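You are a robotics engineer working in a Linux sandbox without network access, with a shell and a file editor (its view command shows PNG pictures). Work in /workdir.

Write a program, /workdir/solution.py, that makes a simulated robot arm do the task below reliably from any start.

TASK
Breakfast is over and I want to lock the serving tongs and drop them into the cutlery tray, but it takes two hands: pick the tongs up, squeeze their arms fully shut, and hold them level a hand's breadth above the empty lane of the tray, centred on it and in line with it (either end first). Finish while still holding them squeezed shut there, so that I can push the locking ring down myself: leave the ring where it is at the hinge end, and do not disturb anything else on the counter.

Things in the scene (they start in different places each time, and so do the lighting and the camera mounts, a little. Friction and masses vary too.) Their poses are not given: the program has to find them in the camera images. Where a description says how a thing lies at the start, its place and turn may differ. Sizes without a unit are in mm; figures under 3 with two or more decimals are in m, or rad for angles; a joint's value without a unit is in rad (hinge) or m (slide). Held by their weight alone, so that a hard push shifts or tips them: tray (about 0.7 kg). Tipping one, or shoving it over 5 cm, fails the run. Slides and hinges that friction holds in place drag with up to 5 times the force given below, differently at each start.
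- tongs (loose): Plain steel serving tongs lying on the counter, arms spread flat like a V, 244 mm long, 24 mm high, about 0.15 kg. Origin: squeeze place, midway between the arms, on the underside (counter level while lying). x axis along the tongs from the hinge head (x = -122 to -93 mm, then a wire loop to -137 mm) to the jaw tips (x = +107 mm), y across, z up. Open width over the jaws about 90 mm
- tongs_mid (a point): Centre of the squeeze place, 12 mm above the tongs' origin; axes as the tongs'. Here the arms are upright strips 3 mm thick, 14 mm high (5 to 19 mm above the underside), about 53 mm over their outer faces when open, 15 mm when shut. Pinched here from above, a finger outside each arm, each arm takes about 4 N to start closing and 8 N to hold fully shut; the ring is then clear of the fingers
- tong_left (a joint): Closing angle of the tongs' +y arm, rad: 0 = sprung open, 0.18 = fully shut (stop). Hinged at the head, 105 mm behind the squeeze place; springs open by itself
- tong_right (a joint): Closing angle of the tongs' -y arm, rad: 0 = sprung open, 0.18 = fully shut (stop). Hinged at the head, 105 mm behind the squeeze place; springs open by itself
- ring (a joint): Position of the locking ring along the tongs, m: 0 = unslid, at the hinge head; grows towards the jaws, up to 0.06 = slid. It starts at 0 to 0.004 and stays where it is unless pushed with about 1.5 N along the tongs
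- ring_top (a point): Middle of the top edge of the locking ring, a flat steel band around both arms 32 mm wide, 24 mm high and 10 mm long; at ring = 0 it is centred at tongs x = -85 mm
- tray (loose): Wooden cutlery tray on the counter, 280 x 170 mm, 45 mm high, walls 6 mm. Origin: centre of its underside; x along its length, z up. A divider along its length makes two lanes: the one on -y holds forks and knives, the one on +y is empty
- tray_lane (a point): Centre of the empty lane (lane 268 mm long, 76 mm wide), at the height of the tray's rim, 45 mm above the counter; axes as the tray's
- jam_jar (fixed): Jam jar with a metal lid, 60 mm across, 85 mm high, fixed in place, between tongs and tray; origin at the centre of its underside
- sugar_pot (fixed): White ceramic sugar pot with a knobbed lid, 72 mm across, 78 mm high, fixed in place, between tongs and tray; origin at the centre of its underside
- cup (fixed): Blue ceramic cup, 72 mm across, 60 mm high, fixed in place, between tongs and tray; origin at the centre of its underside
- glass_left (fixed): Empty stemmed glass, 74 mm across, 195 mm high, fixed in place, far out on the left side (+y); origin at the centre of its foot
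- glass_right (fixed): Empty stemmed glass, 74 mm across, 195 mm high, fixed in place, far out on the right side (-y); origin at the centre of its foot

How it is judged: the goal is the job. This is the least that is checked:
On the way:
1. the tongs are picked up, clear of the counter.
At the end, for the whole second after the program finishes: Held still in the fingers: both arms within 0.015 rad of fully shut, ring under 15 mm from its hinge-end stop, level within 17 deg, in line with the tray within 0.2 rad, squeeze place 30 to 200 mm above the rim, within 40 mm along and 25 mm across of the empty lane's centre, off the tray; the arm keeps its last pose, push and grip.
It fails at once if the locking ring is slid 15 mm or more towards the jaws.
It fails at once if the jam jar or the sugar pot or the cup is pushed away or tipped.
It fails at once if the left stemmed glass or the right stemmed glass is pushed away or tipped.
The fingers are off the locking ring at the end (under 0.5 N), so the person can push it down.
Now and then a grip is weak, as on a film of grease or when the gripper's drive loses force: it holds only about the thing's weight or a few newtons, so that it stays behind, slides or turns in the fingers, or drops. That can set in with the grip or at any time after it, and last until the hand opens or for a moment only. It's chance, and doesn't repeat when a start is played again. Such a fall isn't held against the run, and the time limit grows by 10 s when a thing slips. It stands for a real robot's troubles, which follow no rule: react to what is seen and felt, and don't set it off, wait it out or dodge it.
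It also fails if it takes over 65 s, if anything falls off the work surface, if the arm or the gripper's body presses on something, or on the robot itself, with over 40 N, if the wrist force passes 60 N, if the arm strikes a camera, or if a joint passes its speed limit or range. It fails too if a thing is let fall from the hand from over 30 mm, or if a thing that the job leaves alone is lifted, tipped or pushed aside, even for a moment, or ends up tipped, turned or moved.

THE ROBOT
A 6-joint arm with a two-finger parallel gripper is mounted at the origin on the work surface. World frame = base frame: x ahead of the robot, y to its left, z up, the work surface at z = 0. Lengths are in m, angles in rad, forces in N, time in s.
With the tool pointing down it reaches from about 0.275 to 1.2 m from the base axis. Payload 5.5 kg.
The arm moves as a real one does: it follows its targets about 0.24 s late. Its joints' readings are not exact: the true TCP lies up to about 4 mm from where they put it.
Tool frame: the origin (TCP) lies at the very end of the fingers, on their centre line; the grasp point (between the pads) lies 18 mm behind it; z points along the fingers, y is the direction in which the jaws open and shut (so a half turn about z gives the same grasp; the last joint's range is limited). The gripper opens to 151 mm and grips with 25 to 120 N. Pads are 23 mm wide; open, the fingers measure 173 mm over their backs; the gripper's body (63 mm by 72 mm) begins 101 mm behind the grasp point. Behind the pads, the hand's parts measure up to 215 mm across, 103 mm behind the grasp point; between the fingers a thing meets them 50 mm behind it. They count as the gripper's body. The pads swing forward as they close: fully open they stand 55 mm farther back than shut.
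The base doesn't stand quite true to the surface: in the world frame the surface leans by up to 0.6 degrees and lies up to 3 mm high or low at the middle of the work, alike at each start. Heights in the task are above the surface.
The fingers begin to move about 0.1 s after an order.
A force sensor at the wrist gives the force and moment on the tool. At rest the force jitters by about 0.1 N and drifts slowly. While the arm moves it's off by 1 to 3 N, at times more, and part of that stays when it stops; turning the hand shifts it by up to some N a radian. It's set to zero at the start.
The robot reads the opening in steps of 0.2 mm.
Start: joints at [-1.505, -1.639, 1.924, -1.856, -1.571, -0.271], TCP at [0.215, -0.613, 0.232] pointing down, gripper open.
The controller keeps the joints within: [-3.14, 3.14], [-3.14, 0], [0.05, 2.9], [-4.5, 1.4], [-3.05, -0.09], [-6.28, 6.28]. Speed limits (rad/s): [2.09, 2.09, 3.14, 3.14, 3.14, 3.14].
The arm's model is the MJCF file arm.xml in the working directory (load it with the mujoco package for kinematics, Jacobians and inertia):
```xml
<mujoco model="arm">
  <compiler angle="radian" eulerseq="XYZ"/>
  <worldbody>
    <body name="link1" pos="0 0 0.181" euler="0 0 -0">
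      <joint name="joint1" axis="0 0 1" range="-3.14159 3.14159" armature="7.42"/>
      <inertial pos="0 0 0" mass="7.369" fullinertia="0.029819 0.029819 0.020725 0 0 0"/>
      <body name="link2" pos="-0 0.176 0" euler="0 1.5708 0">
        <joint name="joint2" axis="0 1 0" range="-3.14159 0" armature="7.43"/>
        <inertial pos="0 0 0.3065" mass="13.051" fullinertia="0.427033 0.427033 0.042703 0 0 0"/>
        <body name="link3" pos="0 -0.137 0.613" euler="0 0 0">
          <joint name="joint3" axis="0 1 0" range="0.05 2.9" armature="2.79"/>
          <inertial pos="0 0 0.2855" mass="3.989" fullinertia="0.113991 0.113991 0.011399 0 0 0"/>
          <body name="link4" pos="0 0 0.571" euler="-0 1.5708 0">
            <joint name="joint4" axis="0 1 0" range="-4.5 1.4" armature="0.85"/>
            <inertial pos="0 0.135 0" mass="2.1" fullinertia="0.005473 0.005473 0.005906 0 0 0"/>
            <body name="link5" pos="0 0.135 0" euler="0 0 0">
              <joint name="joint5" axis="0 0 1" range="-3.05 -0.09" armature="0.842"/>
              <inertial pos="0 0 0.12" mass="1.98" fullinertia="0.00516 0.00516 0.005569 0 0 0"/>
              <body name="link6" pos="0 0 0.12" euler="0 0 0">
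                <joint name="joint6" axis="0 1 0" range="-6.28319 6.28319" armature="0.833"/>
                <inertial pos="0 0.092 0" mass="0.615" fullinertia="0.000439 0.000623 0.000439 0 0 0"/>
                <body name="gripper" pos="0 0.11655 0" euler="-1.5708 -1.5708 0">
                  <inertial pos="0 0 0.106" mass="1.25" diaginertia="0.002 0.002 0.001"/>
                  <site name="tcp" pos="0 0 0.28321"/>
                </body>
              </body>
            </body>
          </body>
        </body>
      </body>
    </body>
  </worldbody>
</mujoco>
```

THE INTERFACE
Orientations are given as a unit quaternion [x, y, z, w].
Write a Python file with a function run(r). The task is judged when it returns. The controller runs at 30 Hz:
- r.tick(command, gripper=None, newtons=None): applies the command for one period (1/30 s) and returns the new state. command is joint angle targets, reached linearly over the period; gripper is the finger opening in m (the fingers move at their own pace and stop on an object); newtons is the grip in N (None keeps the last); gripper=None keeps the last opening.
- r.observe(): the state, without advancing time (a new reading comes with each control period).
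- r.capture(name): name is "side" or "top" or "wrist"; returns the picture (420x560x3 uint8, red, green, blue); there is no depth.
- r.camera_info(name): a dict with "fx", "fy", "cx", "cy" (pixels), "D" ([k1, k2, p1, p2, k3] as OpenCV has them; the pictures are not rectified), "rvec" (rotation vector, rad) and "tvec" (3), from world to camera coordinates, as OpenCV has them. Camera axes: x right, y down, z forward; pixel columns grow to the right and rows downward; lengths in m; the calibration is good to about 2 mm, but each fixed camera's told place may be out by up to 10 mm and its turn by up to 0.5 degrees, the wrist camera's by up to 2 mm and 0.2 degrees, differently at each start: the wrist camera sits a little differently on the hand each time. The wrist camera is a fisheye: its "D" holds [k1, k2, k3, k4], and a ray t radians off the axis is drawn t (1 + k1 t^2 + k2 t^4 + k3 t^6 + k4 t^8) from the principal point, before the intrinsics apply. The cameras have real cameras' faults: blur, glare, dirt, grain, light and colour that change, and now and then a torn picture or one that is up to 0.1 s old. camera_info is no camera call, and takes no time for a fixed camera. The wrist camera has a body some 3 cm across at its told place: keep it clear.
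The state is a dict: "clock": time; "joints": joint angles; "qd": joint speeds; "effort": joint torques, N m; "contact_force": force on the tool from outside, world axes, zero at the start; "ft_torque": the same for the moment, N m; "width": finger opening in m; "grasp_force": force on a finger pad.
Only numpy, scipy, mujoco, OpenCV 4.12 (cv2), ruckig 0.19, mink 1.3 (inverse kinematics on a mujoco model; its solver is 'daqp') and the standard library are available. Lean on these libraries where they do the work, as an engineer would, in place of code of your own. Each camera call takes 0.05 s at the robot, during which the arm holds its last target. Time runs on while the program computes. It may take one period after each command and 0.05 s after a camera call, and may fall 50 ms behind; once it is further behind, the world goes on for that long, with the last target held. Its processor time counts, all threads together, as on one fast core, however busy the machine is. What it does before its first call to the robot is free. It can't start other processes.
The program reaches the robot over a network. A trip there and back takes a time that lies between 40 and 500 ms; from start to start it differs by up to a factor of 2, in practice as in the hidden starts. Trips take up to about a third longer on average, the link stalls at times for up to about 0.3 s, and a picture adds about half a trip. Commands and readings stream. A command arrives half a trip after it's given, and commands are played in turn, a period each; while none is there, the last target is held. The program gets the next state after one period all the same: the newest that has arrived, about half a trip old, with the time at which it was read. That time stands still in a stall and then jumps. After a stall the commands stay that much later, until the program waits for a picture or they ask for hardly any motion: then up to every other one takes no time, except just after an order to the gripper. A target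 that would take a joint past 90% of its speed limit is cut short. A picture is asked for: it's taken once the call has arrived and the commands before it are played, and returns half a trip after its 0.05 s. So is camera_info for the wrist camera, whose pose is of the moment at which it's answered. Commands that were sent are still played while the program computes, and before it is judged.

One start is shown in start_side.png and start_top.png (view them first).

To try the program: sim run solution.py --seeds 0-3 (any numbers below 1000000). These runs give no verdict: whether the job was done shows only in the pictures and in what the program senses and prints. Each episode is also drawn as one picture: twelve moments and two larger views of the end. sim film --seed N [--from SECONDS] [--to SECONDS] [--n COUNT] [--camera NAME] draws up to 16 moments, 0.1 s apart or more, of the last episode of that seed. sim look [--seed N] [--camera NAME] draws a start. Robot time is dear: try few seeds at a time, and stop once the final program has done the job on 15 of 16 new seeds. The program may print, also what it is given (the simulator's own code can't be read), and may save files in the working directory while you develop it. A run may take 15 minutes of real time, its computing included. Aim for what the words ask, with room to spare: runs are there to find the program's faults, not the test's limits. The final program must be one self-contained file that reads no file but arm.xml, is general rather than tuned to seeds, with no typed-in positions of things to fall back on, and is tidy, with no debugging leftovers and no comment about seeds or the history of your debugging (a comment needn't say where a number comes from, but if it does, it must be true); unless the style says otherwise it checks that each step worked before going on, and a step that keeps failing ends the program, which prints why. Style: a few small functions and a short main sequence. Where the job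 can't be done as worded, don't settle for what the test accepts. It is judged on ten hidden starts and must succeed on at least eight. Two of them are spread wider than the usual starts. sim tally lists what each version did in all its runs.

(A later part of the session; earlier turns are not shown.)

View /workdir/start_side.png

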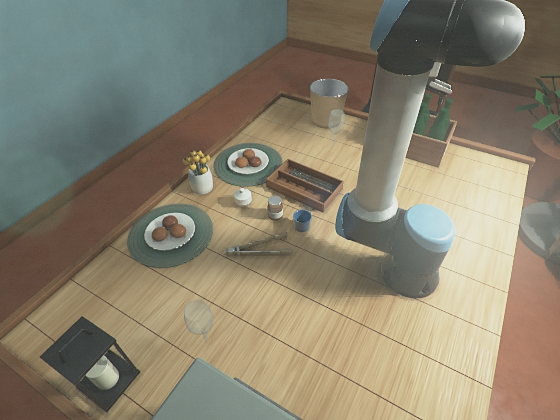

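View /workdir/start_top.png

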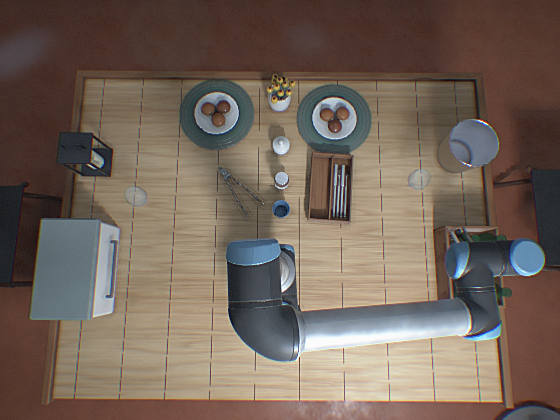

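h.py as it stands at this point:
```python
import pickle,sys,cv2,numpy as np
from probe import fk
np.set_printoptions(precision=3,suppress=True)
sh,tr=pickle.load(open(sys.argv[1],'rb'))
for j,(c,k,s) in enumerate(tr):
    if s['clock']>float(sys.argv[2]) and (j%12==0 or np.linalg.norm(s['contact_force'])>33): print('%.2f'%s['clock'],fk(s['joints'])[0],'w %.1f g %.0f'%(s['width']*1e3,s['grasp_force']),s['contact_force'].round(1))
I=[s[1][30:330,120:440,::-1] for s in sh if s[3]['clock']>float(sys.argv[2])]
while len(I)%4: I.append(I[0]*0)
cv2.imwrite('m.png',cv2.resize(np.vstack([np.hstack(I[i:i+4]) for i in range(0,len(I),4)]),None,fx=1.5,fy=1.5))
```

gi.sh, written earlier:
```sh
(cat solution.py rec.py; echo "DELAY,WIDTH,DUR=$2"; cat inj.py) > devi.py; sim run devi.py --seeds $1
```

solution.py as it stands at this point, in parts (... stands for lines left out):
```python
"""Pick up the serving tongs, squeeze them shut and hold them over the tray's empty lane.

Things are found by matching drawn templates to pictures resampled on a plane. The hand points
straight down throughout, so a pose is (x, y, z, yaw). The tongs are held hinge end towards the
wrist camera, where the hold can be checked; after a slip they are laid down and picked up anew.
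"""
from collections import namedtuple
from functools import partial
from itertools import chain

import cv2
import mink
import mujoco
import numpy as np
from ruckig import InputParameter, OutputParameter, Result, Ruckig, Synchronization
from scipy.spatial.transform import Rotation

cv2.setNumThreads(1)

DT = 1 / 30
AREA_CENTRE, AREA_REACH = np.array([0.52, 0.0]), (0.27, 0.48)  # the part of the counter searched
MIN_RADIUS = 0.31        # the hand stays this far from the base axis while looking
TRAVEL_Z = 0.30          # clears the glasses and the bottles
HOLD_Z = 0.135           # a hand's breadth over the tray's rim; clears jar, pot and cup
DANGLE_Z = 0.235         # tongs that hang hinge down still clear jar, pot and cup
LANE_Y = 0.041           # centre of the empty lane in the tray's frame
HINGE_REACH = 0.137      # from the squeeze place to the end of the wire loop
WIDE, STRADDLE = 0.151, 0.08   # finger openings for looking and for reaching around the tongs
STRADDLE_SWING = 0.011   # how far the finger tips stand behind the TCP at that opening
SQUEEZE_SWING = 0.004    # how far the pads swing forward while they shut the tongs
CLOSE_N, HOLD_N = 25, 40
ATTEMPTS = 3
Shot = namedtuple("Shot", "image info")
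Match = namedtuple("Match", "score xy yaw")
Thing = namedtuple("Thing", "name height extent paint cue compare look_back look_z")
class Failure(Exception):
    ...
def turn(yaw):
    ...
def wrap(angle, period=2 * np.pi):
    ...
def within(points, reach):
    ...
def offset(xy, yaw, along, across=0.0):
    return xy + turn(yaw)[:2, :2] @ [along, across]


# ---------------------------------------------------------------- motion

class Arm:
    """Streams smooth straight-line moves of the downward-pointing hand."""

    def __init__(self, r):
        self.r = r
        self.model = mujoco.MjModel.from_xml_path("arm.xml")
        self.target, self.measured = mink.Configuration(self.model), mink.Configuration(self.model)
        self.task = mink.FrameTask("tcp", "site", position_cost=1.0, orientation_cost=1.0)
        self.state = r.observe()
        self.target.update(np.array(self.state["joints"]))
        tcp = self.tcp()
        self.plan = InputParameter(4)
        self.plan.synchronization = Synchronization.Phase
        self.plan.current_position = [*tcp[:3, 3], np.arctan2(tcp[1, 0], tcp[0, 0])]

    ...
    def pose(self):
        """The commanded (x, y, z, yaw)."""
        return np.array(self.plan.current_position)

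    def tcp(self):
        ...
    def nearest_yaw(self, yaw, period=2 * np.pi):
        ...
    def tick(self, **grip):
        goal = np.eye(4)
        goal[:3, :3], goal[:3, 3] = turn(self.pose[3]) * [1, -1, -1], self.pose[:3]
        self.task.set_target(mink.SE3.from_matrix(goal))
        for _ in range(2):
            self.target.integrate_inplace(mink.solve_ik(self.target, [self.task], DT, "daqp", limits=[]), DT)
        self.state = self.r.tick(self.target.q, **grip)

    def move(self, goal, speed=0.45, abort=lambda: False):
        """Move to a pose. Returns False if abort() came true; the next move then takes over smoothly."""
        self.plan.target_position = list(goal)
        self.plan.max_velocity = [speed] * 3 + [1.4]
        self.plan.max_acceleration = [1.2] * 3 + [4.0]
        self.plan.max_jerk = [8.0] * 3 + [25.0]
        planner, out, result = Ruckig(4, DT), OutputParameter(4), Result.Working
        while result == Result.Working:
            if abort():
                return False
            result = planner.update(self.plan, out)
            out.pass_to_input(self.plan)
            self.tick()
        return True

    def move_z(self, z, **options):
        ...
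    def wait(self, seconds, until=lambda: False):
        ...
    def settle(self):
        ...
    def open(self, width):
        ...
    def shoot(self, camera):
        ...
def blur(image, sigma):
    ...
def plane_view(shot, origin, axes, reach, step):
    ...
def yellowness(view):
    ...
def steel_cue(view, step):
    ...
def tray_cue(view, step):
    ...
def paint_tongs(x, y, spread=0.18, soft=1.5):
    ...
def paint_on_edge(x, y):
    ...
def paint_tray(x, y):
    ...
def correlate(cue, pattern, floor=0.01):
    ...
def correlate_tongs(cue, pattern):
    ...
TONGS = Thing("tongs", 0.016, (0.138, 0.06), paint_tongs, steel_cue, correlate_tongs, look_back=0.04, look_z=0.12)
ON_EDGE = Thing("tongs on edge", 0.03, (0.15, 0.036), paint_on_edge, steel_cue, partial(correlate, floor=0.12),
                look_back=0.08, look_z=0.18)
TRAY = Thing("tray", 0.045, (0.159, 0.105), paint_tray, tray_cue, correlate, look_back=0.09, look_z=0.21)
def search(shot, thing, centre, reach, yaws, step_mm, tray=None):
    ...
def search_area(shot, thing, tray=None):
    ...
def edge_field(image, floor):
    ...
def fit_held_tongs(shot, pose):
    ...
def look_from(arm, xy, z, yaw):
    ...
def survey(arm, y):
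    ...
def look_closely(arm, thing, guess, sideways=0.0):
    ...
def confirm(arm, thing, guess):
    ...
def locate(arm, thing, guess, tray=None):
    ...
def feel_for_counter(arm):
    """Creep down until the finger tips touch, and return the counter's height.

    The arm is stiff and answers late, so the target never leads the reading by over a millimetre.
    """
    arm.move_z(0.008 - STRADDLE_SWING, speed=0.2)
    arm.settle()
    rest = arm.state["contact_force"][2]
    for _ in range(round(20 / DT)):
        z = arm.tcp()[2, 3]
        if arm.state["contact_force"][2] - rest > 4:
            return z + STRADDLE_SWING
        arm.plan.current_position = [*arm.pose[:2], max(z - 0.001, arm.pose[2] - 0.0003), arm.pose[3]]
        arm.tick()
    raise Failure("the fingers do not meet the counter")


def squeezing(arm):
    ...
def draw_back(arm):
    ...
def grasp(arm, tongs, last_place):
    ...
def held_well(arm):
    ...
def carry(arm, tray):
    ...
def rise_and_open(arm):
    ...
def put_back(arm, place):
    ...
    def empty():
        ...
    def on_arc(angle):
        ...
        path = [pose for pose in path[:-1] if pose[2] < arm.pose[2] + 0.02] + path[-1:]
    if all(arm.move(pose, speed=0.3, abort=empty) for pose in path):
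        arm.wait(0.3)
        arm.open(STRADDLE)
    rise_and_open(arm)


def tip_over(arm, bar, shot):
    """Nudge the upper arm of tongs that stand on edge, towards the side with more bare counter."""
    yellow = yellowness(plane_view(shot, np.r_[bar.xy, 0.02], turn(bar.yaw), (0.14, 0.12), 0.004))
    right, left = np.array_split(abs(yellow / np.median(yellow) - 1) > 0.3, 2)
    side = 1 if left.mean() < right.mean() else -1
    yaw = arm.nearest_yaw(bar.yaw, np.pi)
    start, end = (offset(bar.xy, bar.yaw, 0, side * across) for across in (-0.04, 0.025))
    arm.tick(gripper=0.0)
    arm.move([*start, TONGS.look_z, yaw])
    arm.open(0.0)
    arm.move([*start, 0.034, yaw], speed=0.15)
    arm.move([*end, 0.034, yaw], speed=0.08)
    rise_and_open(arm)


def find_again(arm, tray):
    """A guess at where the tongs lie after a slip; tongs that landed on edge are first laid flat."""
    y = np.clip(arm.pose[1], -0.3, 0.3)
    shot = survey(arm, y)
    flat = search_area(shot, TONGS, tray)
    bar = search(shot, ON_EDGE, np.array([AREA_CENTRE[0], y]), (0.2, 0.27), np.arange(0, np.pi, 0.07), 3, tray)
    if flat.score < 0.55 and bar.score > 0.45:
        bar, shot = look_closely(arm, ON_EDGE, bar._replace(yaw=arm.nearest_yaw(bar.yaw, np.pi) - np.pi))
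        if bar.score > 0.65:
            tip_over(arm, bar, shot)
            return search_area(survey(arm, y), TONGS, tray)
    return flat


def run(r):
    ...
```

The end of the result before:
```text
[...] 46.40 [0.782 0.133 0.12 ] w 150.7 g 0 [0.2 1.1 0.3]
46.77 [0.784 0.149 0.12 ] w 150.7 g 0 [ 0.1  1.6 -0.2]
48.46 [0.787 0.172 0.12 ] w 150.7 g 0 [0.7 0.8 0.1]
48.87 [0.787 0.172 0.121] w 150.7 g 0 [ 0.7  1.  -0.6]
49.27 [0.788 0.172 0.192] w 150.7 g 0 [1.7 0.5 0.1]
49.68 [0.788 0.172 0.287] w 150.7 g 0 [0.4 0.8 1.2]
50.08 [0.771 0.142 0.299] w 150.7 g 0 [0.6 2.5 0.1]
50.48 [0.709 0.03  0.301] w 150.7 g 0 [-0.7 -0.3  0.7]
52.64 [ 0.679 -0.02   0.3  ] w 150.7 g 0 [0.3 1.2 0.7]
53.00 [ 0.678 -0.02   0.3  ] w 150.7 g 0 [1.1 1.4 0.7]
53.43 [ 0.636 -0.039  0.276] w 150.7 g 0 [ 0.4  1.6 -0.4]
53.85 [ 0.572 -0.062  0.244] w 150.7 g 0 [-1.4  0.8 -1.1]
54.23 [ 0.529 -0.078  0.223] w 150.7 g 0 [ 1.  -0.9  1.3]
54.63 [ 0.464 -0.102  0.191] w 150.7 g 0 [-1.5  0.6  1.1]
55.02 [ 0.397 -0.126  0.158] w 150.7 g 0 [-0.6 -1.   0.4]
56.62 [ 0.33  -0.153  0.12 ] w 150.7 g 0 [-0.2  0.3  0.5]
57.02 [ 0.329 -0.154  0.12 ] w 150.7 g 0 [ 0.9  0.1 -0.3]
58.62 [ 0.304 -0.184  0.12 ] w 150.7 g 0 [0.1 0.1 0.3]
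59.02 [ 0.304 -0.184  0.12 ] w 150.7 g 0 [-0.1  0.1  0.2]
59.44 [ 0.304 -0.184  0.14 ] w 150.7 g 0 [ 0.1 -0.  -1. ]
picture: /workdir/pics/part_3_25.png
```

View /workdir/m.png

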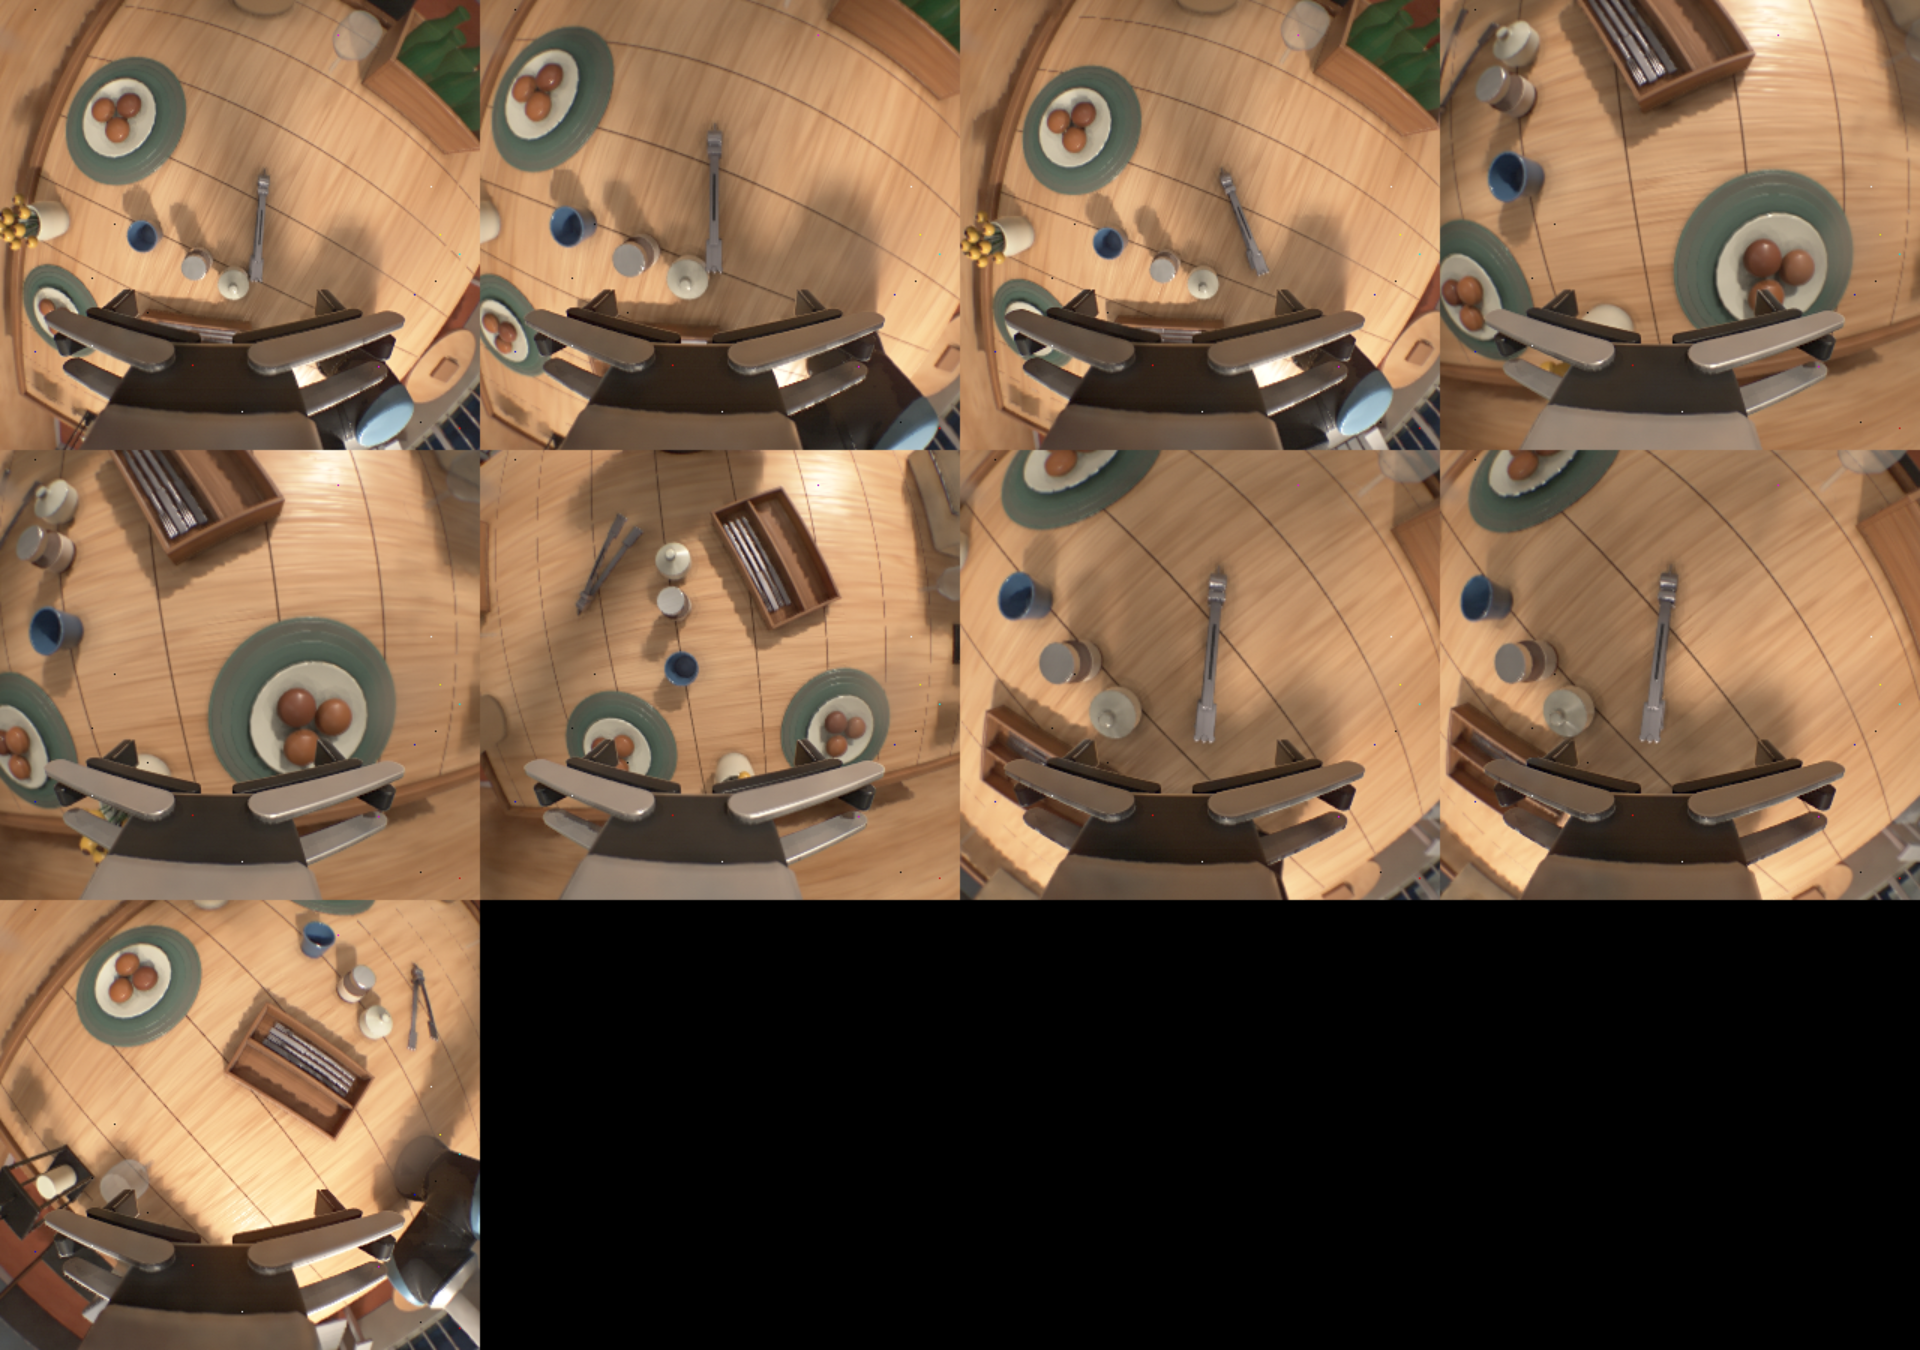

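```bash
cd /workdir; python - <<'E'
s=open('solution.py').read()
def rep(a,b):
    global s
    assert s.count(a)==1,a
    s=s.replace(a,b)
rep("InputParameter(4)","InputParameter(5)")
rep("np.arctan2(tcp[1, 0], tcp[0, 0])]","np.arctan2(tcp[1, 0], tcp[0, 0]), 0.0]")
rep("np.array(self.plan.current_position)","np.array(self.plan.current_position[:4])")
rep('''        goal = np.eye(4)
        goal[:3, :3], goal[:3, 3] = turn(self.pose[3]) * [1, -1, -1], self.pose[:3]
''','''        *position, yaw, roll = self.plan.current_position
        goal = np.eye(4)
        goal[:3, :3], goal[:3, 3] = Rotation.from_euler("ZX", [yaw, np.pi + roll]).as_matrix(), position
''')
rep("def move(self, goal, speed=0.45, abort","def move(self, goal, speed=0.45, roll=0.0, abort")
rep("= list(goal)","= [*goal, roll]")
rep("[1.4]","[1.4, 0.7]");rep("[4.0]","[4.0, 2.0]");rep("[25.0]","[25.0, 15.0]")
rep("Ruckig(4, DT), OutputParameter(4)","Ruckig(5, DT), OutputParameter(5)")
rep("arm.pose[2] - 0.0003), arm.pose[3]]","arm.pose[2] - 0.0003), arm.pose[3], 0.0]")
rep("np.array([0.52, 0.0]), (0.27, 0.48)","np.array([0.5, 0.0]), (0.22, 0.48)")
rep("of the downward-pointing hand","of the hand")
rep('''The hand points
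straight down throughout, so a pose is (x, y, z, yaw). The tongs are held hinge end towards the
wrist camera, where the hold can be checked; after a slip they are laid down and picked up anew.''','''A pose is
(x, y, z, yaw) of the hand pointing down. The tongs are held hinge end towards the wrist camera,
where the hold can be checked; after a slip they are laid down, or found again, and picked up anew.''')
a=s.index("def tip_over"); b=s.index("def find_again")
s=s[:a]+'''def tip_over(arm, bar, shot):
    """Pinch the upper arm of tongs that stand on edge, and lean them over towards the barer counter."""
    xy, yaw = bar.xy, arm.nearest_yaw(bar.yaw, np.pi)
    yellow = yellowness(plane_view(shot, np.r_[xy, 0.02], turn(yaw), (0.12, 0.18), 0.004))
    right, left = np.array_split(abs(yellow / np.median(yellow) - 1) > 0.3, 2)
    lean = 0.7 if left.mean() < right.mean() else -0.7

    def leaning(radius):
        return [*offset(xy, yaw, 0, radius * np.sin(lean)), 0.012 + radius * np.cos(lean), yaw]

    arm.tick(gripper=0.05, newtons=CLOSE_N)
    arm.move([*xy, TONGS.look_z, yaw])
    arm.move([*xy, 0.032, yaw], speed=0.15)
    arm.settle()
    arm.tick(gripper=0.0)
    if arm.wait(1.5, lambda: arm.state["grasp_force"] > 0.7 * CLOSE_N):
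        arm.move(leaning(0.032), roll=-lean)
        arm.wait(0.2)
        arm.open(0.035)
        arm.move(leaning(0.1), roll=-lean)
    rise_and_open(arm)


'''+s[b:]
open('solution.py','w').write(s)
E
sh gi.sh 25 1.3,0.042,0.6; python h.py data/inj_85809781.pkl 28 > o.txt; sed -n 10,36p o.txt
```

View /workdir/m.png

```text
seed 25: ran (62.27 s, 2.89 s of it while the program computed)
  peaks (forces smoothed over 0.04 s; joint_speed as a share of its limit): {'wrist_N': 27.71, 'joint_speed': 0.66}
  printed:
    tray: match 0.71 at [0.414 0.148], yaw 0.35
    tray: match 0.70 at [0.414 0.148], yaw 0.37
    tongs: match 0.83 at [ 0.481 -0.326], yaw 2.04
    tongs: match 0.83 at [ 0.481 -0.326], yaw 2.04
    INJECT 24.975
    hold: match 0.14, pitch 36 deg, slide 40 mm, opening -0.0 mm
    the tongs slipped
    tongs on edge: match 0.82 at [ 0.41  -0.197], yaw 1.95
    tongs: match 0.80 at [ 0.37  -0.205], yaw 2.08
    tongs: match 0.83 at [ 0.369 -0.206], yaw 2.07
    hold: match 0.65, pitch -2 deg, slide -2 mm, opening 11.4 mm
    hold: match 0.65, pitch -2 deg, slide -2 mm, opening 11.4 mm
    done: the tongs are held shut over the empty lane
    data/inj_85809781.pkl
seed 25 drawn, picture: /workdir/pics/film_33_25.png
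1 run
34.74 [ 0.383 -0.132  0.173] w 109.6 g 0 [-1.1  1.6  2. ]
35.12 [ 0.405 -0.183  0.132] w 50.1 g 0 [ 0.  -0.8 -0.6]
35.54 [ 0.41  -0.197  0.104] w 50.1 g 0 [ 0.  -0.3  0.4]
35.94 [ 0.411 -0.198  0.051] w 50.1 g 0 [ 0.2 -0.3  0.7]
36.28 [ 0.41  -0.197  0.034] w 50.1 g 0 [-0.7 -0.2 -0.1]
36.76 [ 0.41  -0.197  0.032] w 50.1 g 0 [-0.4 -0.   0.3]
37.14 [ 0.41  -0.197  0.032] w 26.4 g 0 [-0.5 -0.   0.4]
37.55 [ 0.41  -0.197  0.032] w 12.5 g 26 [-0.2  0.6  2.1]
37.95 [ 0.41  -0.198  0.032] w 12.5 g 26 [0.5 0.4 0.8]
38.33 [ 0.405 -0.199  0.033] w 12.5 g 26 [-0.7 -0.2 -0.8]
38.72 [ 0.401 -0.199  0.033] w 12.5 g 26 [-0.8 -0.5 -0.2]
39.15 [ 0.394 -0.2    0.033] w 12.5 g 26 [-0.5  0.  -1. ]
39.55 [ 0.391 -0.204  0.036] w 14.0 g 4 [-0.   0.2 -1.2]
39.94 [ 0.391 -0.205  0.036] w 35.0 g 0 [-0.1  0.3  0.1]
40.35 [ 0.389 -0.205  0.039] w 35.0 g 0 [-0.1  0.2 -0.8]
40.75 [ 0.36  -0.218  0.075] w 35.0 g 0 [-1.1  0.   0.5]
41.16 [ 0.351 -0.221  0.091] w 35.0 g 0 [-1.2  0.4 -0.8]
41.54 [ 0.349 -0.219  0.098] w 35.0 g 0 [0.1 0.1 0.3]
41.94 [ 0.348 -0.219  0.108] w 35.0 g 0 [-0.6  0.8  0.5]
42.34 [ 0.35  -0.22   0.118] w 40.0 g 0 [0.4 0.7 0.3]
42.76 [ 0.351 -0.221  0.155] w 106.6 g 0 [-1.6  0.2 -1.4]
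43.16 [ 0.352 -0.223  0.267] w 150.7 g 0 [-0.5  0.4  1.8]
43.51 [ 0.355 -0.218  0.297] w 150.7 g 0 [-1.6 -0.9  0.5]
43.96 [ 0.422 -0.168  0.3  ] w 150.7 g 0 [ 1.   1.5 -0.2]
46.06 [ 0.442 -0.151  0.3  ] w 150.7 g 0 [-0.6  0.1  0.1]
46.47 [ 0.44  -0.151  0.293] w 150.7 g 0 [ 0.2 -0.1  2.2]
46.88 [ 0.412 -0.154  0.193] w 150.7 g 0 [-0.2 -0.8 -0.6]
```

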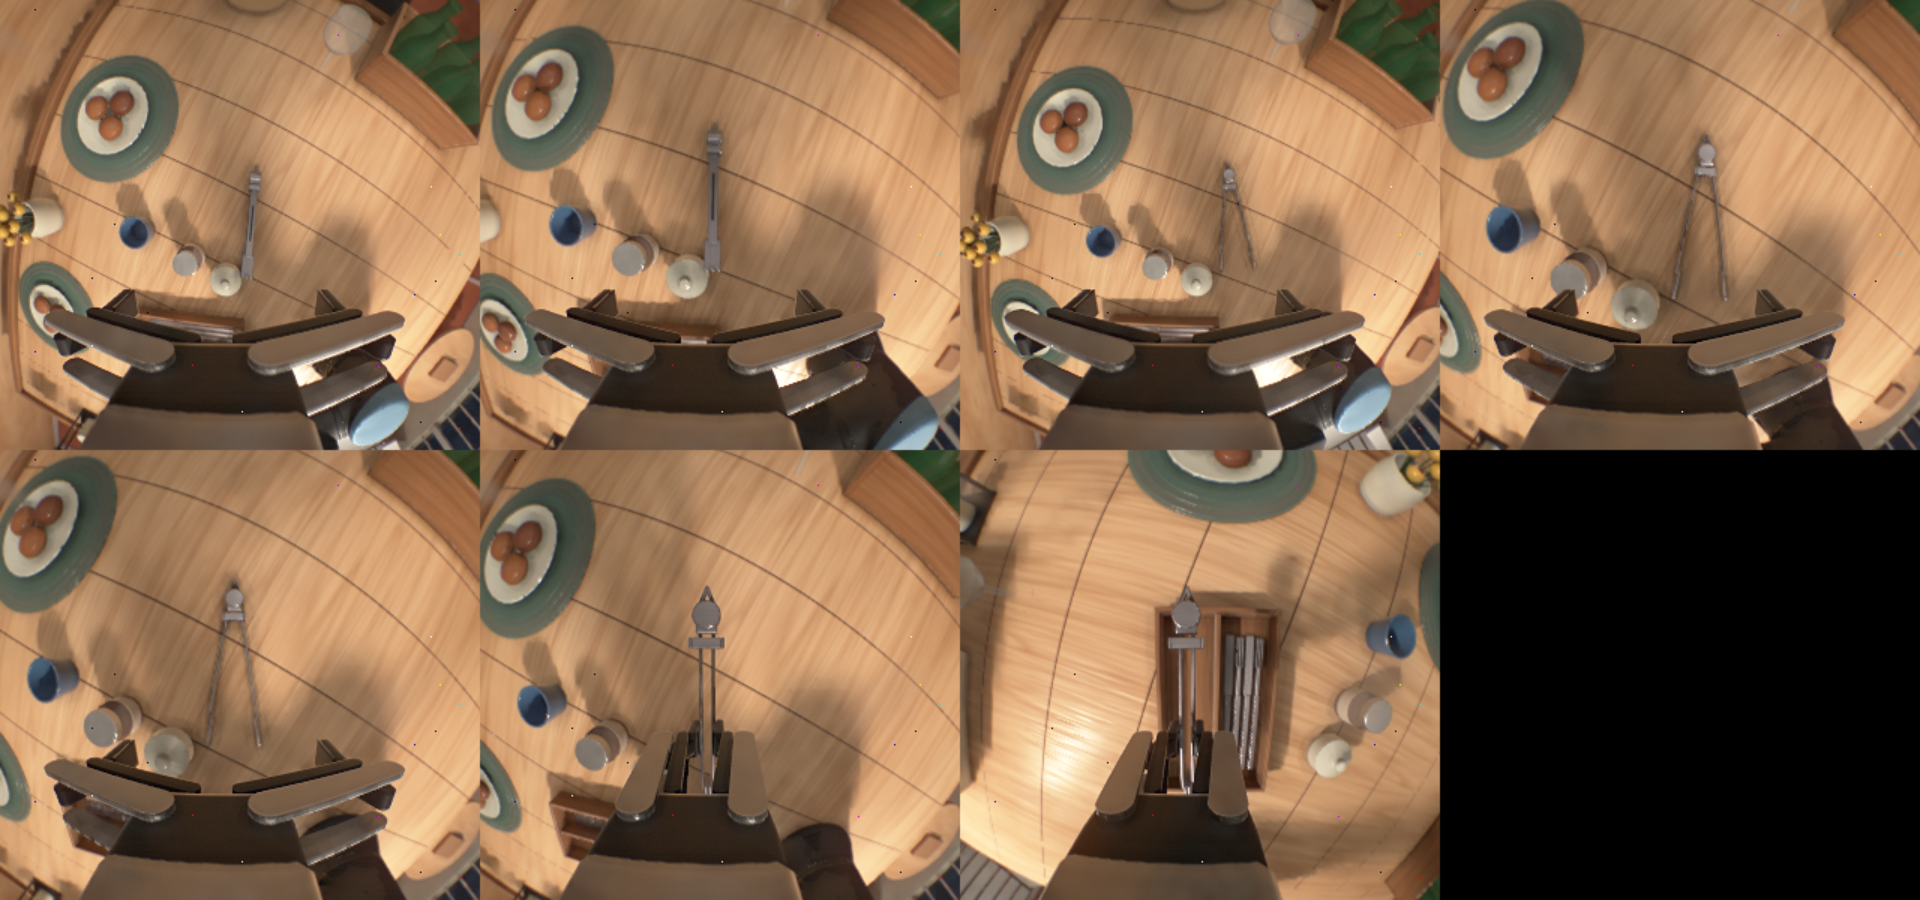

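```bash
cd /workdir; cat solution.py; awk 'length>120' solution.py; python -m pyflakes solution.py 2>&1 | head
```

```text
"""Pick up the serving tongs, squeeze them shut and hold them over the tray's empty lane.

Things are found by matching drawn templates to pictures resampled on a plane. A pose is
(x, y, z, yaw) of the hand pointing down. The tongs are held hinge end towards the wrist camera,
where the hold can be checked; after a slip they are laid down, or found again, and picked up anew.
"""
from collections import namedtuple
from functools import partial
from itertools import chain

import cv2
import mink
import mujoco
import numpy as np
from ruckig import InputParameter, OutputParameter, Result, Ruckig, Synchronization
from scipy.spatial.transform import Rotation

cv2.setNumThreads(1)

DT = 1 / 30
AREA_CENTRE, AREA_REACH = np.array([0.5, 0.0]), (0.22, 0.48)  # the part of the counter searched
MIN_RADIUS = 0.31        # the hand stays this far from the base axis while looking
TRAVEL_Z = 0.30          # clears the glasses and the bottles
HOLD_Z = 0.135           # a hand's breadth over the tray's rim; clears jar, pot and cup
DANGLE_Z = 0.235         # tongs that hang hinge down still clear jar, pot and cup
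LANE_Y = 0.041           # centre of the empty lane in the tray's frame
HINGE_REACH = 0.137      # from the squeeze place to the end of the wire loop
WIDE, STRADDLE = 0.151, 0.08   # finger openings for looking and for reaching around the tongs
STRADDLE_SWING = 0.011   # how far the finger tips stand behind the TCP at that opening
SQUEEZE_SWING = 0.004    # how far the pads swing forward while they shut the tongs
CLOSE_N, HOLD_N = 25, 40
ATTEMPTS = 3

Shot = namedtuple("Shot", "image info")
Match = namedtuple("Match", "score xy yaw")
Thing = namedtuple("Thing", "name height extent paint cue compare look_back look_z")


class Failure(Exception):
    """A step that could not be made to work."""


def turn(yaw):
    return Rotation.from_euler("z", yaw).as_matrix()


def wrap(angle, period=2 * np.pi):
    return (angle + period / 2) % period - period / 2


def within(points, reach):
    return (abs(points[..., 0]) <= reach[0]) & (abs(points[..., 1]) <= reach[1])


def offset(xy, yaw, along, across=0.0):
    return xy + turn(yaw)[:2, :2] @ [along, across]


# ---------------------------------------------------------------- motion

class Arm:
    """Streams smooth straight-line moves of the hand."""

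    def __init__(self, r):
        self.r = r
        self.model = mujoco.MjModel.from_xml_path("arm.xml")
        self.target, self.measured = mink.Configuration(self.model), mink.Configuration(self.model)
        self.task = mink.FrameTask("tcp", "site", position_cost=1.0, orientation_cost=1.0)
        self.state = r.observe()
        self.target.update(np.array(self.state["joints"]))
        tcp = self.tcp()
        self.plan = InputParameter(5)
        self.plan.synchronization = Synchronization.Phase
        self.plan.current_position = [*tcp[:3, 3], np.arctan2(tcp[1, 0], tcp[0, 0]), 0.0]

    @property
    def pose(self):
        """The commanded (x, y, z, yaw)."""
        return np.array(self.plan.current_position[:4])

    def tcp(self):
        """The measured tool frame, as a 4 x 4 matrix."""
        self.measured.update(np.array(self.state["joints"]))
        return self.measured.get_transform_frame_to_world("tcp", "site").as_matrix()

    def nearest_yaw(self, yaw, period=2 * np.pi):
        """The equivalent yaw that takes the least turning and keeps the last joint in range."""
        yaw = self.pose[3] + wrap(yaw - self.pose[3], period)
        return yaw if abs(yaw) < 4.7 else yaw - np.sign(yaw) * period

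    def tick(self, **grip):
        *position, yaw, roll = self.plan.current_position
        goal = np.eye(4)
        goal[:3, :3], goal[:3, 3] = Rotation.from_euler("ZX", [yaw, np.pi + roll]).as_matrix(), position
        self.task.set_target(mink.SE3.from_matrix(goal))
        for _ in range(2):
            self.target.integrate_inplace(mink.solve_ik(self.target, [self.task], DT, "daqp", limits=[]), DT)
        self.state = self.r.tick(self.target.q, **grip)

    def move(self, goal, speed=0.45, roll=0.0, abort=lambda: False):
        """Move to a pose. Returns False if abort() came true; the next move then takes over smoothly."""
        self.plan.target_position = [*goal, roll]
        self.plan.max_velocity = [speed] * 3 + [1.4, 0.7]
        self.plan.max_acceleration = [1.2] * 3 + [4.0, 2.0]
        self.plan.max_jerk = [8.0] * 3 + [25.0, 15.0]
        planner, out, result = Ruckig(5, DT), OutputParameter(5), Result.Working
        while result == Result.Working:
            if abort():
                return False
            result = planner.update(self.plan, out)
            out.pass_to_input(self.plan)
            self.tick()
        return True

    def move_z(self, z, **options):
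        return self.move([*self.pose[:2], z, self.pose[3]], **options)

    def wait(self, seconds, until=lambda: False):
        for _ in range(round(seconds / DT)):
            self.tick()
            if until():
                return True
        return False

    def settle(self):
        if not self.wait(3, lambda: abs(self.state["joints"] - self.target.q).max() < 0.002):
            raise Failure("the arm does not reach its target")

    def open(self, width):
        self.tick(gripper=width)
        if not self.wait(3, lambda: abs(self.state["width"] - width) < 0.004):
            raise Failure("the fingers do not reach their opening")

    def shoot(self, camera):
        """Take a picture, once the arm has had time to catch up with its target."""
        self.wait(0.45 if camera == "wrist" else 0)
        return Shot(self.r.capture(camera), self.r.camera_info(camera))


# ---------------------------------------------------------------- vision

def blur(image, sigma):
    return cv2.GaussianBlur(image, (0, 0), sigma)


def plane_view(shot, origin, axes, reach, step):
    """Resample a picture on a plane: columns run along its x axis, rows along its y axis."""
    info = shot.info
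    lens = np.array([[info["fx"], 0, info["cx"]], [0, info["fy"], info["cy"]], [0, 0, 1]])
    rot = Rotation.from_rotvec(info["rvec"]).as_matrix()
    n = np.round(np.array(reach) / step).astype(int)
    corner = origin - axes[:, :2] @ n * step
    to_ray = np.column_stack([rot @ axes[:, :2] * step, rot @ corner + info["tvec"]])
    model = cv2.fisheye if len(info["D"]) == 4 else cv2
    maps = model.initUndistortRectifyMap(lens, np.asarray(info["D"], float), np.linalg.inv(to_ray),
                                         np.eye(3), (2 * n + 1).tolist(), cv2.CV_32FC1)
    return cv2.remap(np.float32(shot.image), *maps, cv2.INTER_LINEAR, borderMode=cv2.BORDER_REPLICATE)


def yellowness(view):
    """A colour ratio in which shadows hardly show, raised where overexposure has clipped the wood."""
    red, green, blue = cv2.split(np.log(view + 8))
    clipped = np.clip((view[..., 0] - 245) / 10, 0, 1) * np.clip((view[..., 1] - 205) / 50, 0, 1)
    return ((red + green) / 2 - blue) * (1 + 1.5 * clipped)


def steel_cue(view, step):
    """How much less yellow each spot is than the wood around it."""
    yellow = blur(yellowness(view), 0.0015 / step)
    wood = cv2.medianBlur(np.uint8(np.clip(yellow * 200, 0, 255)), int(0.03 / step) * 2 + 1) / np.float32(200)
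    return np.clip((wood - yellow) / np.maximum(wood, 0.15), -0.1, 0.6) * np.clip(wood / 0.07 - 1, 0, 1)


def tray_cue(view, step):
    """How much redder and darker each spot is than the counter around it."""
    red, green, _ = cv2.split(np.log(blur(view, 0.004 / step) + 8))
    brown = red - 1.2 * green
    brown = np.maximum(brown, np.median(brown) - 0.03)
    return brown - blur(brown, 0.04 / step)


def paint_tongs(x, y, spread=0.18, soft=1.5):
    """The steel cue expected of the tongs, on a millimetre grid in their frame."""
    arms = (abs(abs(y) - 0.006 - spread * (x + 0.105)) < 0.002) & (x > -0.1) & (x < 0.107)
    head = np.hypot(x + 0.11, y) < 0.012
    neck = (abs(x + 0.097) < 0.004) & (abs(y) < 0.009)
    loop = (x < -0.12) & (abs(y) < 0.4 * (x + HINGE_REACH))
    ring = (abs(x + 0.084) < 0.005) & (abs(y) < 0.016)
    return blur(np.float32(arms | head | neck | loop | ring), soft)


def paint_on_edge(x, y):
    """The steel cue expected of tongs that stand on one arm: a plain bar, the same from either end."""
    return blur(np.float32((abs(x) < 0.12) & (abs(y) < 0.009)), 3)


def paint_tray(x, y):
    """The tray cue expected of the tray, on a millimetre grid in its frame."""
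    box = (abs(x) < 0.14) & (abs(y) < 0.085)
    cutlery = (abs(x) < 0.105) & (abs(y + LANE_Y) < 0.024)
    brown = blur(np.float32(box - 0.8 * cutlery), 4)
    return brown - blur(brown, 40)


def correlate(cue, pattern, floor=0.01):
    """Normalised correlation, with a floor on the contrast so that faint patches score little."""
    pattern = (pattern - pattern.mean()) / pattern.std() / pattern.size
    product = cv2.matchTemplate(cue, pattern, cv2.TM_CCORR)
    mean, square = (cv2.blur(a, pattern.shape[::-1], anchor=(0, 0))[:len(product), :product.shape[1]]
                    for a in (cue, cue * cue))
    return product / np.sqrt(square - mean * mean + floor ** 2)


def correlate_tongs(cue, pattern):
    """Correlation by parts, so that it takes both arms and the head to score well."""
    half, head = len(pattern) // 2, round(0.3 * pattern.shape[1])
    right, left, hinge = (correlate(cue[part], pattern[part]) for part in
                          (np.s_[:-half, head:], np.s_[half:, head:], np.s_[:, :head - pattern.shape[1]]))
    return (2 * np.minimum(left, right) + np.minimum(hinge, np.maximum(left, right))) / 3


TONGS = Thing("tongs", 0.016, (0.138, 0.06), paint_tongs, steel_cue, correlate_tongs, look_back=0.04, look_z=0.12)
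ON_EDGE = Thing("tongs on edge", 0.03, (0.15, 0.036), paint_on_edge, steel_cue, partial(correlate, floor=0.12),
                look_back=0.08, look_z=0.18)
TRAY = Thing("tray", 0.045, (0.159, 0.105), paint_tray, tray_cue, correlate, look_back=0.09, look_z=0.21)


def search(shot, thing, centre, reach, yaws, step_mm, tray=None):
    """The best fit of a thing within reach (x, y) of a centre, over the given yaws, and outside a given tray."""
    step = step_mm / 1000
    x, y = np.meshgrid(*(np.arange(-n, n + 1) / 1000 for n in np.round(np.multiply(thing.extent, 1000))))
    pattern = np.ascontiguousarray(thing.paint(x, y)[::step_mm, ::step_mm])
    view = plane_view(shot, np.r_[centre, thing.height], np.eye(3), np.add(reach, np.hypot(*thing.extent)), step)
    cue = thing.cue(view, step)
    middle = (np.array(cue.shape[::-1]) - 1) / 2
    best = Match(-1.0, centre, 0.0)
    for yaw in yaws:
        rot = turn(yaw)[:2, :2]
        n = np.ceil(abs(rot.T) @ reach / step).astype(int)
        size = 2 * n + pattern.shape[::-1]
        turned = cv2.warpAffine(cue, np.column_stack([rot, middle - rot @ (size - 1) / 2]), size.tolist(),
                                flags=cv2.INTER_LINEAR | cv2.WARP_INVERSE_MAP)
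        shift = np.dstack(np.meshgrid(*(np.arange(-k, k + 1) * step for k in n))) @ rot.T
        allowed = within(shift, reach)
        if tray:
            allowed &= ~within((centre + shift - tray.xy) @ turn(tray.yaw)[:2, :2], TRAY.extent)
        scores = thing.compare(turned, pattern) * allowed
        at = np.unravel_index(scores.argmax(), scores.shape)
        if scores[at] > best.score:
            best = Match(float(scores[at]), centre + shift[at], yaw)
    return best


def search_area(shot, thing, tray=None):
    return search(shot, thing, AREA_CENTRE, AREA_REACH, np.arange(0, 2 * np.pi, 0.07), 3, tray)


def edge_field(image, floor):
    """Edge directions as doubled-angle vectors, of length near 1 wherever the slope is over floor."""
    gx, gy = (np.atleast_3d(cv2.Sobel(image, cv2.CV_32F, *order, scale=1 / 8)) for order in ((1, 0), (0, 1)))
    field = np.dstack([(gx * gx - gy * gy).sum(axis=2), (2 * gx * gy).sum(axis=2)])
    return field / ((gx * gx + gy * gy).sum(axis=2, keepdims=True) + floor ** 2)


def fit_held_tongs(shot, pose):
    """(score, pitch, slide) of the tongs in the hand, from their outline against any background."""
    x, y = np.meshgrid(np.arange(-142, -39) / 1000, np.arange(-20, 21) / 1000)
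    outline = edge_field(paint_tongs(x, y, spread=0, soft=0.8), 0.15)
    outline *= np.where(x < -0.075, 1, np.float32(0.3))[..., None]
    outline /= np.linalg.norm(outline, axis=2).sum()
    fits = []
    for pitch in np.radians(np.arange(-36, 37, 2)):
        axes = turn(pose[3] + np.pi) @ Rotation.from_euler("y", pitch).as_matrix()
        view = plane_view(shot, pose[:3] + [0, 0, 0.021] + x.mean() * axes[:, 0], axes, (0.091, 0.028), 0.001)
        scores = cv2.matchTemplate(edge_field(np.log(view + 8), 0.05), outline, cv2.TM_CCORR).max(axis=0)
        fits.append((scores.max(), pitch, (scores.argmax() - len(scores) // 2) / 1000))
    return max(fits)


# ---------------------------------------------------------------- steps

def look_from(arm, xy, z, yaw):
    arm.move([*xy * max(1, MIN_RADIUS / np.linalg.norm(xy)), z, yaw])
    return arm.shoot("wrist")


def survey(arm, y):
    """A wrist picture from high over the work area, taken around the given y."""
    arm.move_z(TRAVEL_Z)
    return look_from(arm, offset([AREA_CENTRE[0], y], arm.pose[3], -0.16), TRAVEL_Z, arm.pose[3])


def look_closely(arm, thing, guess, sideways=0.0):
    """Refine a guess from a wrist picture taken right above it. Returns the fit and the picture."""
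    yaw = arm.nearest_yaw(guess.yaw + np.pi)
    shot = look_from(arm, offset(guess.xy, yaw, -thing.look_back, sideways), thing.look_z, yaw)
    fit = search(shot, thing, guess.xy, (0.04, 0.04), guess.yaw + np.linspace(-0.15, 0.15, 21), 1)
    print(f"{thing.name}: match {fit.score:.2f} at {fit.xy.round(3)}, yaw {wrap(fit.yaw):.2f}")
    return fit, shot


def confirm(arm, thing, guess):
    """The refined guess, if close views from two different places agree on it; otherwise None."""
    seen = []
    for tries, sideways in enumerate((0.04, 0.0, -0.04), start=1):
        fit, _ = look_closely(arm, thing, guess, sideways)
        if fit.score > 0.4:
            for other in seen:
                agree = np.linalg.norm(fit.xy - other.xy) < 0.005 and abs(fit.yaw - other.yaw) < 0.05
                if agree and max(fit.score, other.score) > 0.5:
                    return fit
            seen.append(fit)
            guess = fit
        elif tries == 2 and not seen:
            break
    return None


def locate(arm, thing, guess, tray=None):
    """Where a thing lies: near the guess, or failing that, wherever fresh surveys show it."""
    surveys = (search_area(survey(arm, y), thing, tray) for y in (0.0, 0.25, -0.25))
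    for rough in chain([guess], surveys):
        if rough.score > 0.36 and (fit := confirm(arm, thing, rough)):
            return fit
    raise Failure(f"no clear sight of the {thing.name} lying flat on the open counter")


def feel_for_counter(arm):
    """Creep down until the finger tips touch, and return the counter's height.

    The arm is stiff and answers late, so the target never leads the reading by over a millimetre.
    """
    arm.move_z(0.008 - STRADDLE_SWING, speed=0.2)
    arm.settle()
    rest = arm.state["contact_force"][2]
    for _ in range(round(20 / DT)):
        z = arm.tcp()[2, 3]
        if arm.state["contact_force"][2] - rest > 4:
            return z + STRADDLE_SWING
        arm.plan.current_position = [*arm.pose[:2], max(z - 0.001, arm.pose[2] - 0.0003), arm.pose[3], 0.0]
        arm.tick()
    raise Failure("the fingers do not meet the counter")


def squeezing(arm):
    """Whether the fingers press on something as thin as the shut tongs."""
    return 0.006 < arm.state["width"] < 0.015 and arm.state["grasp_force"] > 0.7 * CLOSE_N


def draw_back(arm):
    """Free jaws that have met something: ease the grip, slide the tongs hinge first, and shut again."""
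    print("the jaws are blocked; drawing the tongs back")
    arm.tick(gripper=arm.state["width"] + 0.002)
    arm.move([*offset(arm.pose[:2], arm.pose[3], 0.045), *arm.pose[2:]], speed=0.06)
    arm.tick(gripper=0.0)
    if not arm.wait(2, lambda: squeezing(arm)):
        raise Failure("something keeps the tongs from shutting")


def grasp(arm, tongs, last_place):
    """Straddle the tongs at the squeeze place and shut them. Returns the pose they are held in."""
    arm.tick(gripper=STRADDLE, newtons=CLOSE_N)
    arm.move([*tongs.xy, arm.pose[2], arm.nearest_yaw(tongs.yaw + np.pi)])
    arm.open(STRADDLE)
    known = last_place is not None and np.linalg.norm(tongs.xy - last_place[:2]) < 0.3
    counter = last_place[2] - SQUEEZE_SWING if known else feel_for_counter(arm)
    arm.move_z(counter, speed=0.2)
    arm.settle()
    arm.tick(gripper=0.0)
    arm.move_z(counter + SQUEEZE_SWING)
    if not arm.wait(1.5, lambda: squeezing(arm)) and arm.state["grasp_force"] > 0.7 * CLOSE_N:
        draw_back(arm)
    arm.tick(gripper=0.0, newtons=HOLD_N)
    return arm.pose


def held_well(arm):
    """Whether the tongs sit shut and level in the fingers, gripped at the squeeze place."""
    for _ in range(2):
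        score, pitch, slide = fit_held_tongs(arm.shoot("wrist"), arm.pose)
        arm.wait(0.1)
        print(f"hold: match {score:.2f}, pitch {np.degrees(pitch):.0f} deg, slide {slide * 1000:.0f} mm, "
              f"opening {arm.state['width'] * 1000:.1f} mm")
        if not squeezing(arm):
            return False
        if score > 0.36 and abs(pitch) < np.radians(11) and abs(slide) < 0.015:
            return True
    return False


def carry(arm, tray):
    """Lift the tongs and bring them over the empty lane. Returns False on a slip."""
    lifted = [*arm.pose[:2], HOLD_Z, arm.pose[3]]
    over_lane = [*offset(tray.xy, tray.yaw, 0, LANE_Y), HOLD_Z, arm.nearest_yaw(tray.yaw, np.pi)]
    return all(arm.move(goal, abort=lambda: not squeezing(arm)) and held_well(arm) for goal in (lifted, over_lane))


def rise_and_open(arm):
    arm.move_z(max(arm.pose[2], TONGS.look_z))
    arm.tick(gripper=WIDE)


def put_back(arm, place):
    """Lay badly held tongs down where they were picked up, if they are still in the hand."""
    def empty():
        return arm.state["width"] < 0.004

    def on_arc(angle):
        """The tongs turn hinge down; this arc about their low end lays them flat without jamming."""
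        return [*offset(place[:2], place[3], HINGE_REACH * (1 - np.cos(angle))),
                place[2] + 0.012 + HINGE_REACH * np.sin(angle), place[3]]

    path = [on_arc(angle) for angle in np.radians([70, 45, 22, 0])]
    if np.linalg.norm(arm.pose[:2] - place[:2]) > 0.02:
        path = [[*arm.pose[:2], DANGLE_Z, arm.pose[3]], [*path[0][:2], DANGLE_Z, place[3]]] + path
    else:
        path = [pose for pose in path[:-1] if pose[2] < arm.pose[2] + 0.02] + path[-1:]
    if all(arm.move(pose, speed=0.3, abort=empty) for pose in path):
        arm.wait(0.3)
        arm.open(STRADDLE)
    rise_and_open(arm)


def tip_over(arm, bar, shot):
    """Pinch the upper arm of tongs that stand on edge, and lean them over towards the barer counter."""
    xy, yaw = bar.xy, arm.nearest_yaw(bar.yaw, np.pi)
    yellow = yellowness(plane_view(shot, np.r_[xy, 0.02], turn(yaw), (0.12, 0.18), 0.004))
    right, left = np.array_split(abs(yellow / np.median(yellow) - 1) > 0.3, 2)
    lean = 0.7 if left.mean() < right.mean() else -0.7

    def leaning(radius):
        return [*offset(xy, yaw, 0, radius * np.sin(lean)), 0.012 + radius * np.cos(lean), yaw]

    arm.tick(gripper=0.05, newtons=CLOSE_N)
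    arm.move([*xy, TONGS.look_z, yaw])
    arm.move([*xy, 0.032, yaw], speed=0.15)
    arm.settle()
    arm.tick(gripper=0.0)
    if arm.wait(1.5, lambda: arm.state["grasp_force"] > 0.7 * CLOSE_N):
        arm.move(leaning(0.032), roll=-lean)
        arm.wait(0.2)
        arm.open(0.035)
        arm.move(leaning(0.1), roll=-lean)
    rise_and_open(arm)


def find_again(arm, tray):
    """A guess at where the tongs lie after a slip; tongs that landed on edge are first laid flat."""
    y = np.clip(arm.pose[1], -0.3, 0.3)
    shot = survey(arm, y)
    flat = search_area(shot, TONGS, tray)
    bar = search(shot, ON_EDGE, np.array([AREA_CENTRE[0], y]), (0.2, 0.27), np.arange(0, np.pi, 0.07), 3, tray)
    if flat.score < 0.55 and bar.score > 0.45:
        bar, shot = look_closely(arm, ON_EDGE, bar._replace(yaw=arm.nearest_yaw(bar.yaw, np.pi) - np.pi))
        if bar.score > 0.65:
            tip_over(arm, bar, shot)
            return search_area(survey(arm, y), TONGS, tray)
    return flat


def run(r):
    arm = Arm(r)
    try:
        overview = arm.shoot("top")
        arm.move_z(TRAVEL_Z)
        tray = locate(arm, TRAY, search_area(overview, TRAY))
        place = None
        for attempt in range(ATTEMPTS):
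            guess = find_again(arm, tray) if attempt else search_area(overview, TONGS, tray)
            place = grasp(arm, locate(arm, TONGS, guess, tray), place)
            if carry(arm, tray):
                print("done: the tongs are held shut over the empty lane")
                return
            print("the tongs slipped")
            put_back(arm, place)
        raise Failure(f"the tongs slipped in each of {ATTEMPTS} attempts")
    except Failure as failure:
        print("giving up:", failure)
```

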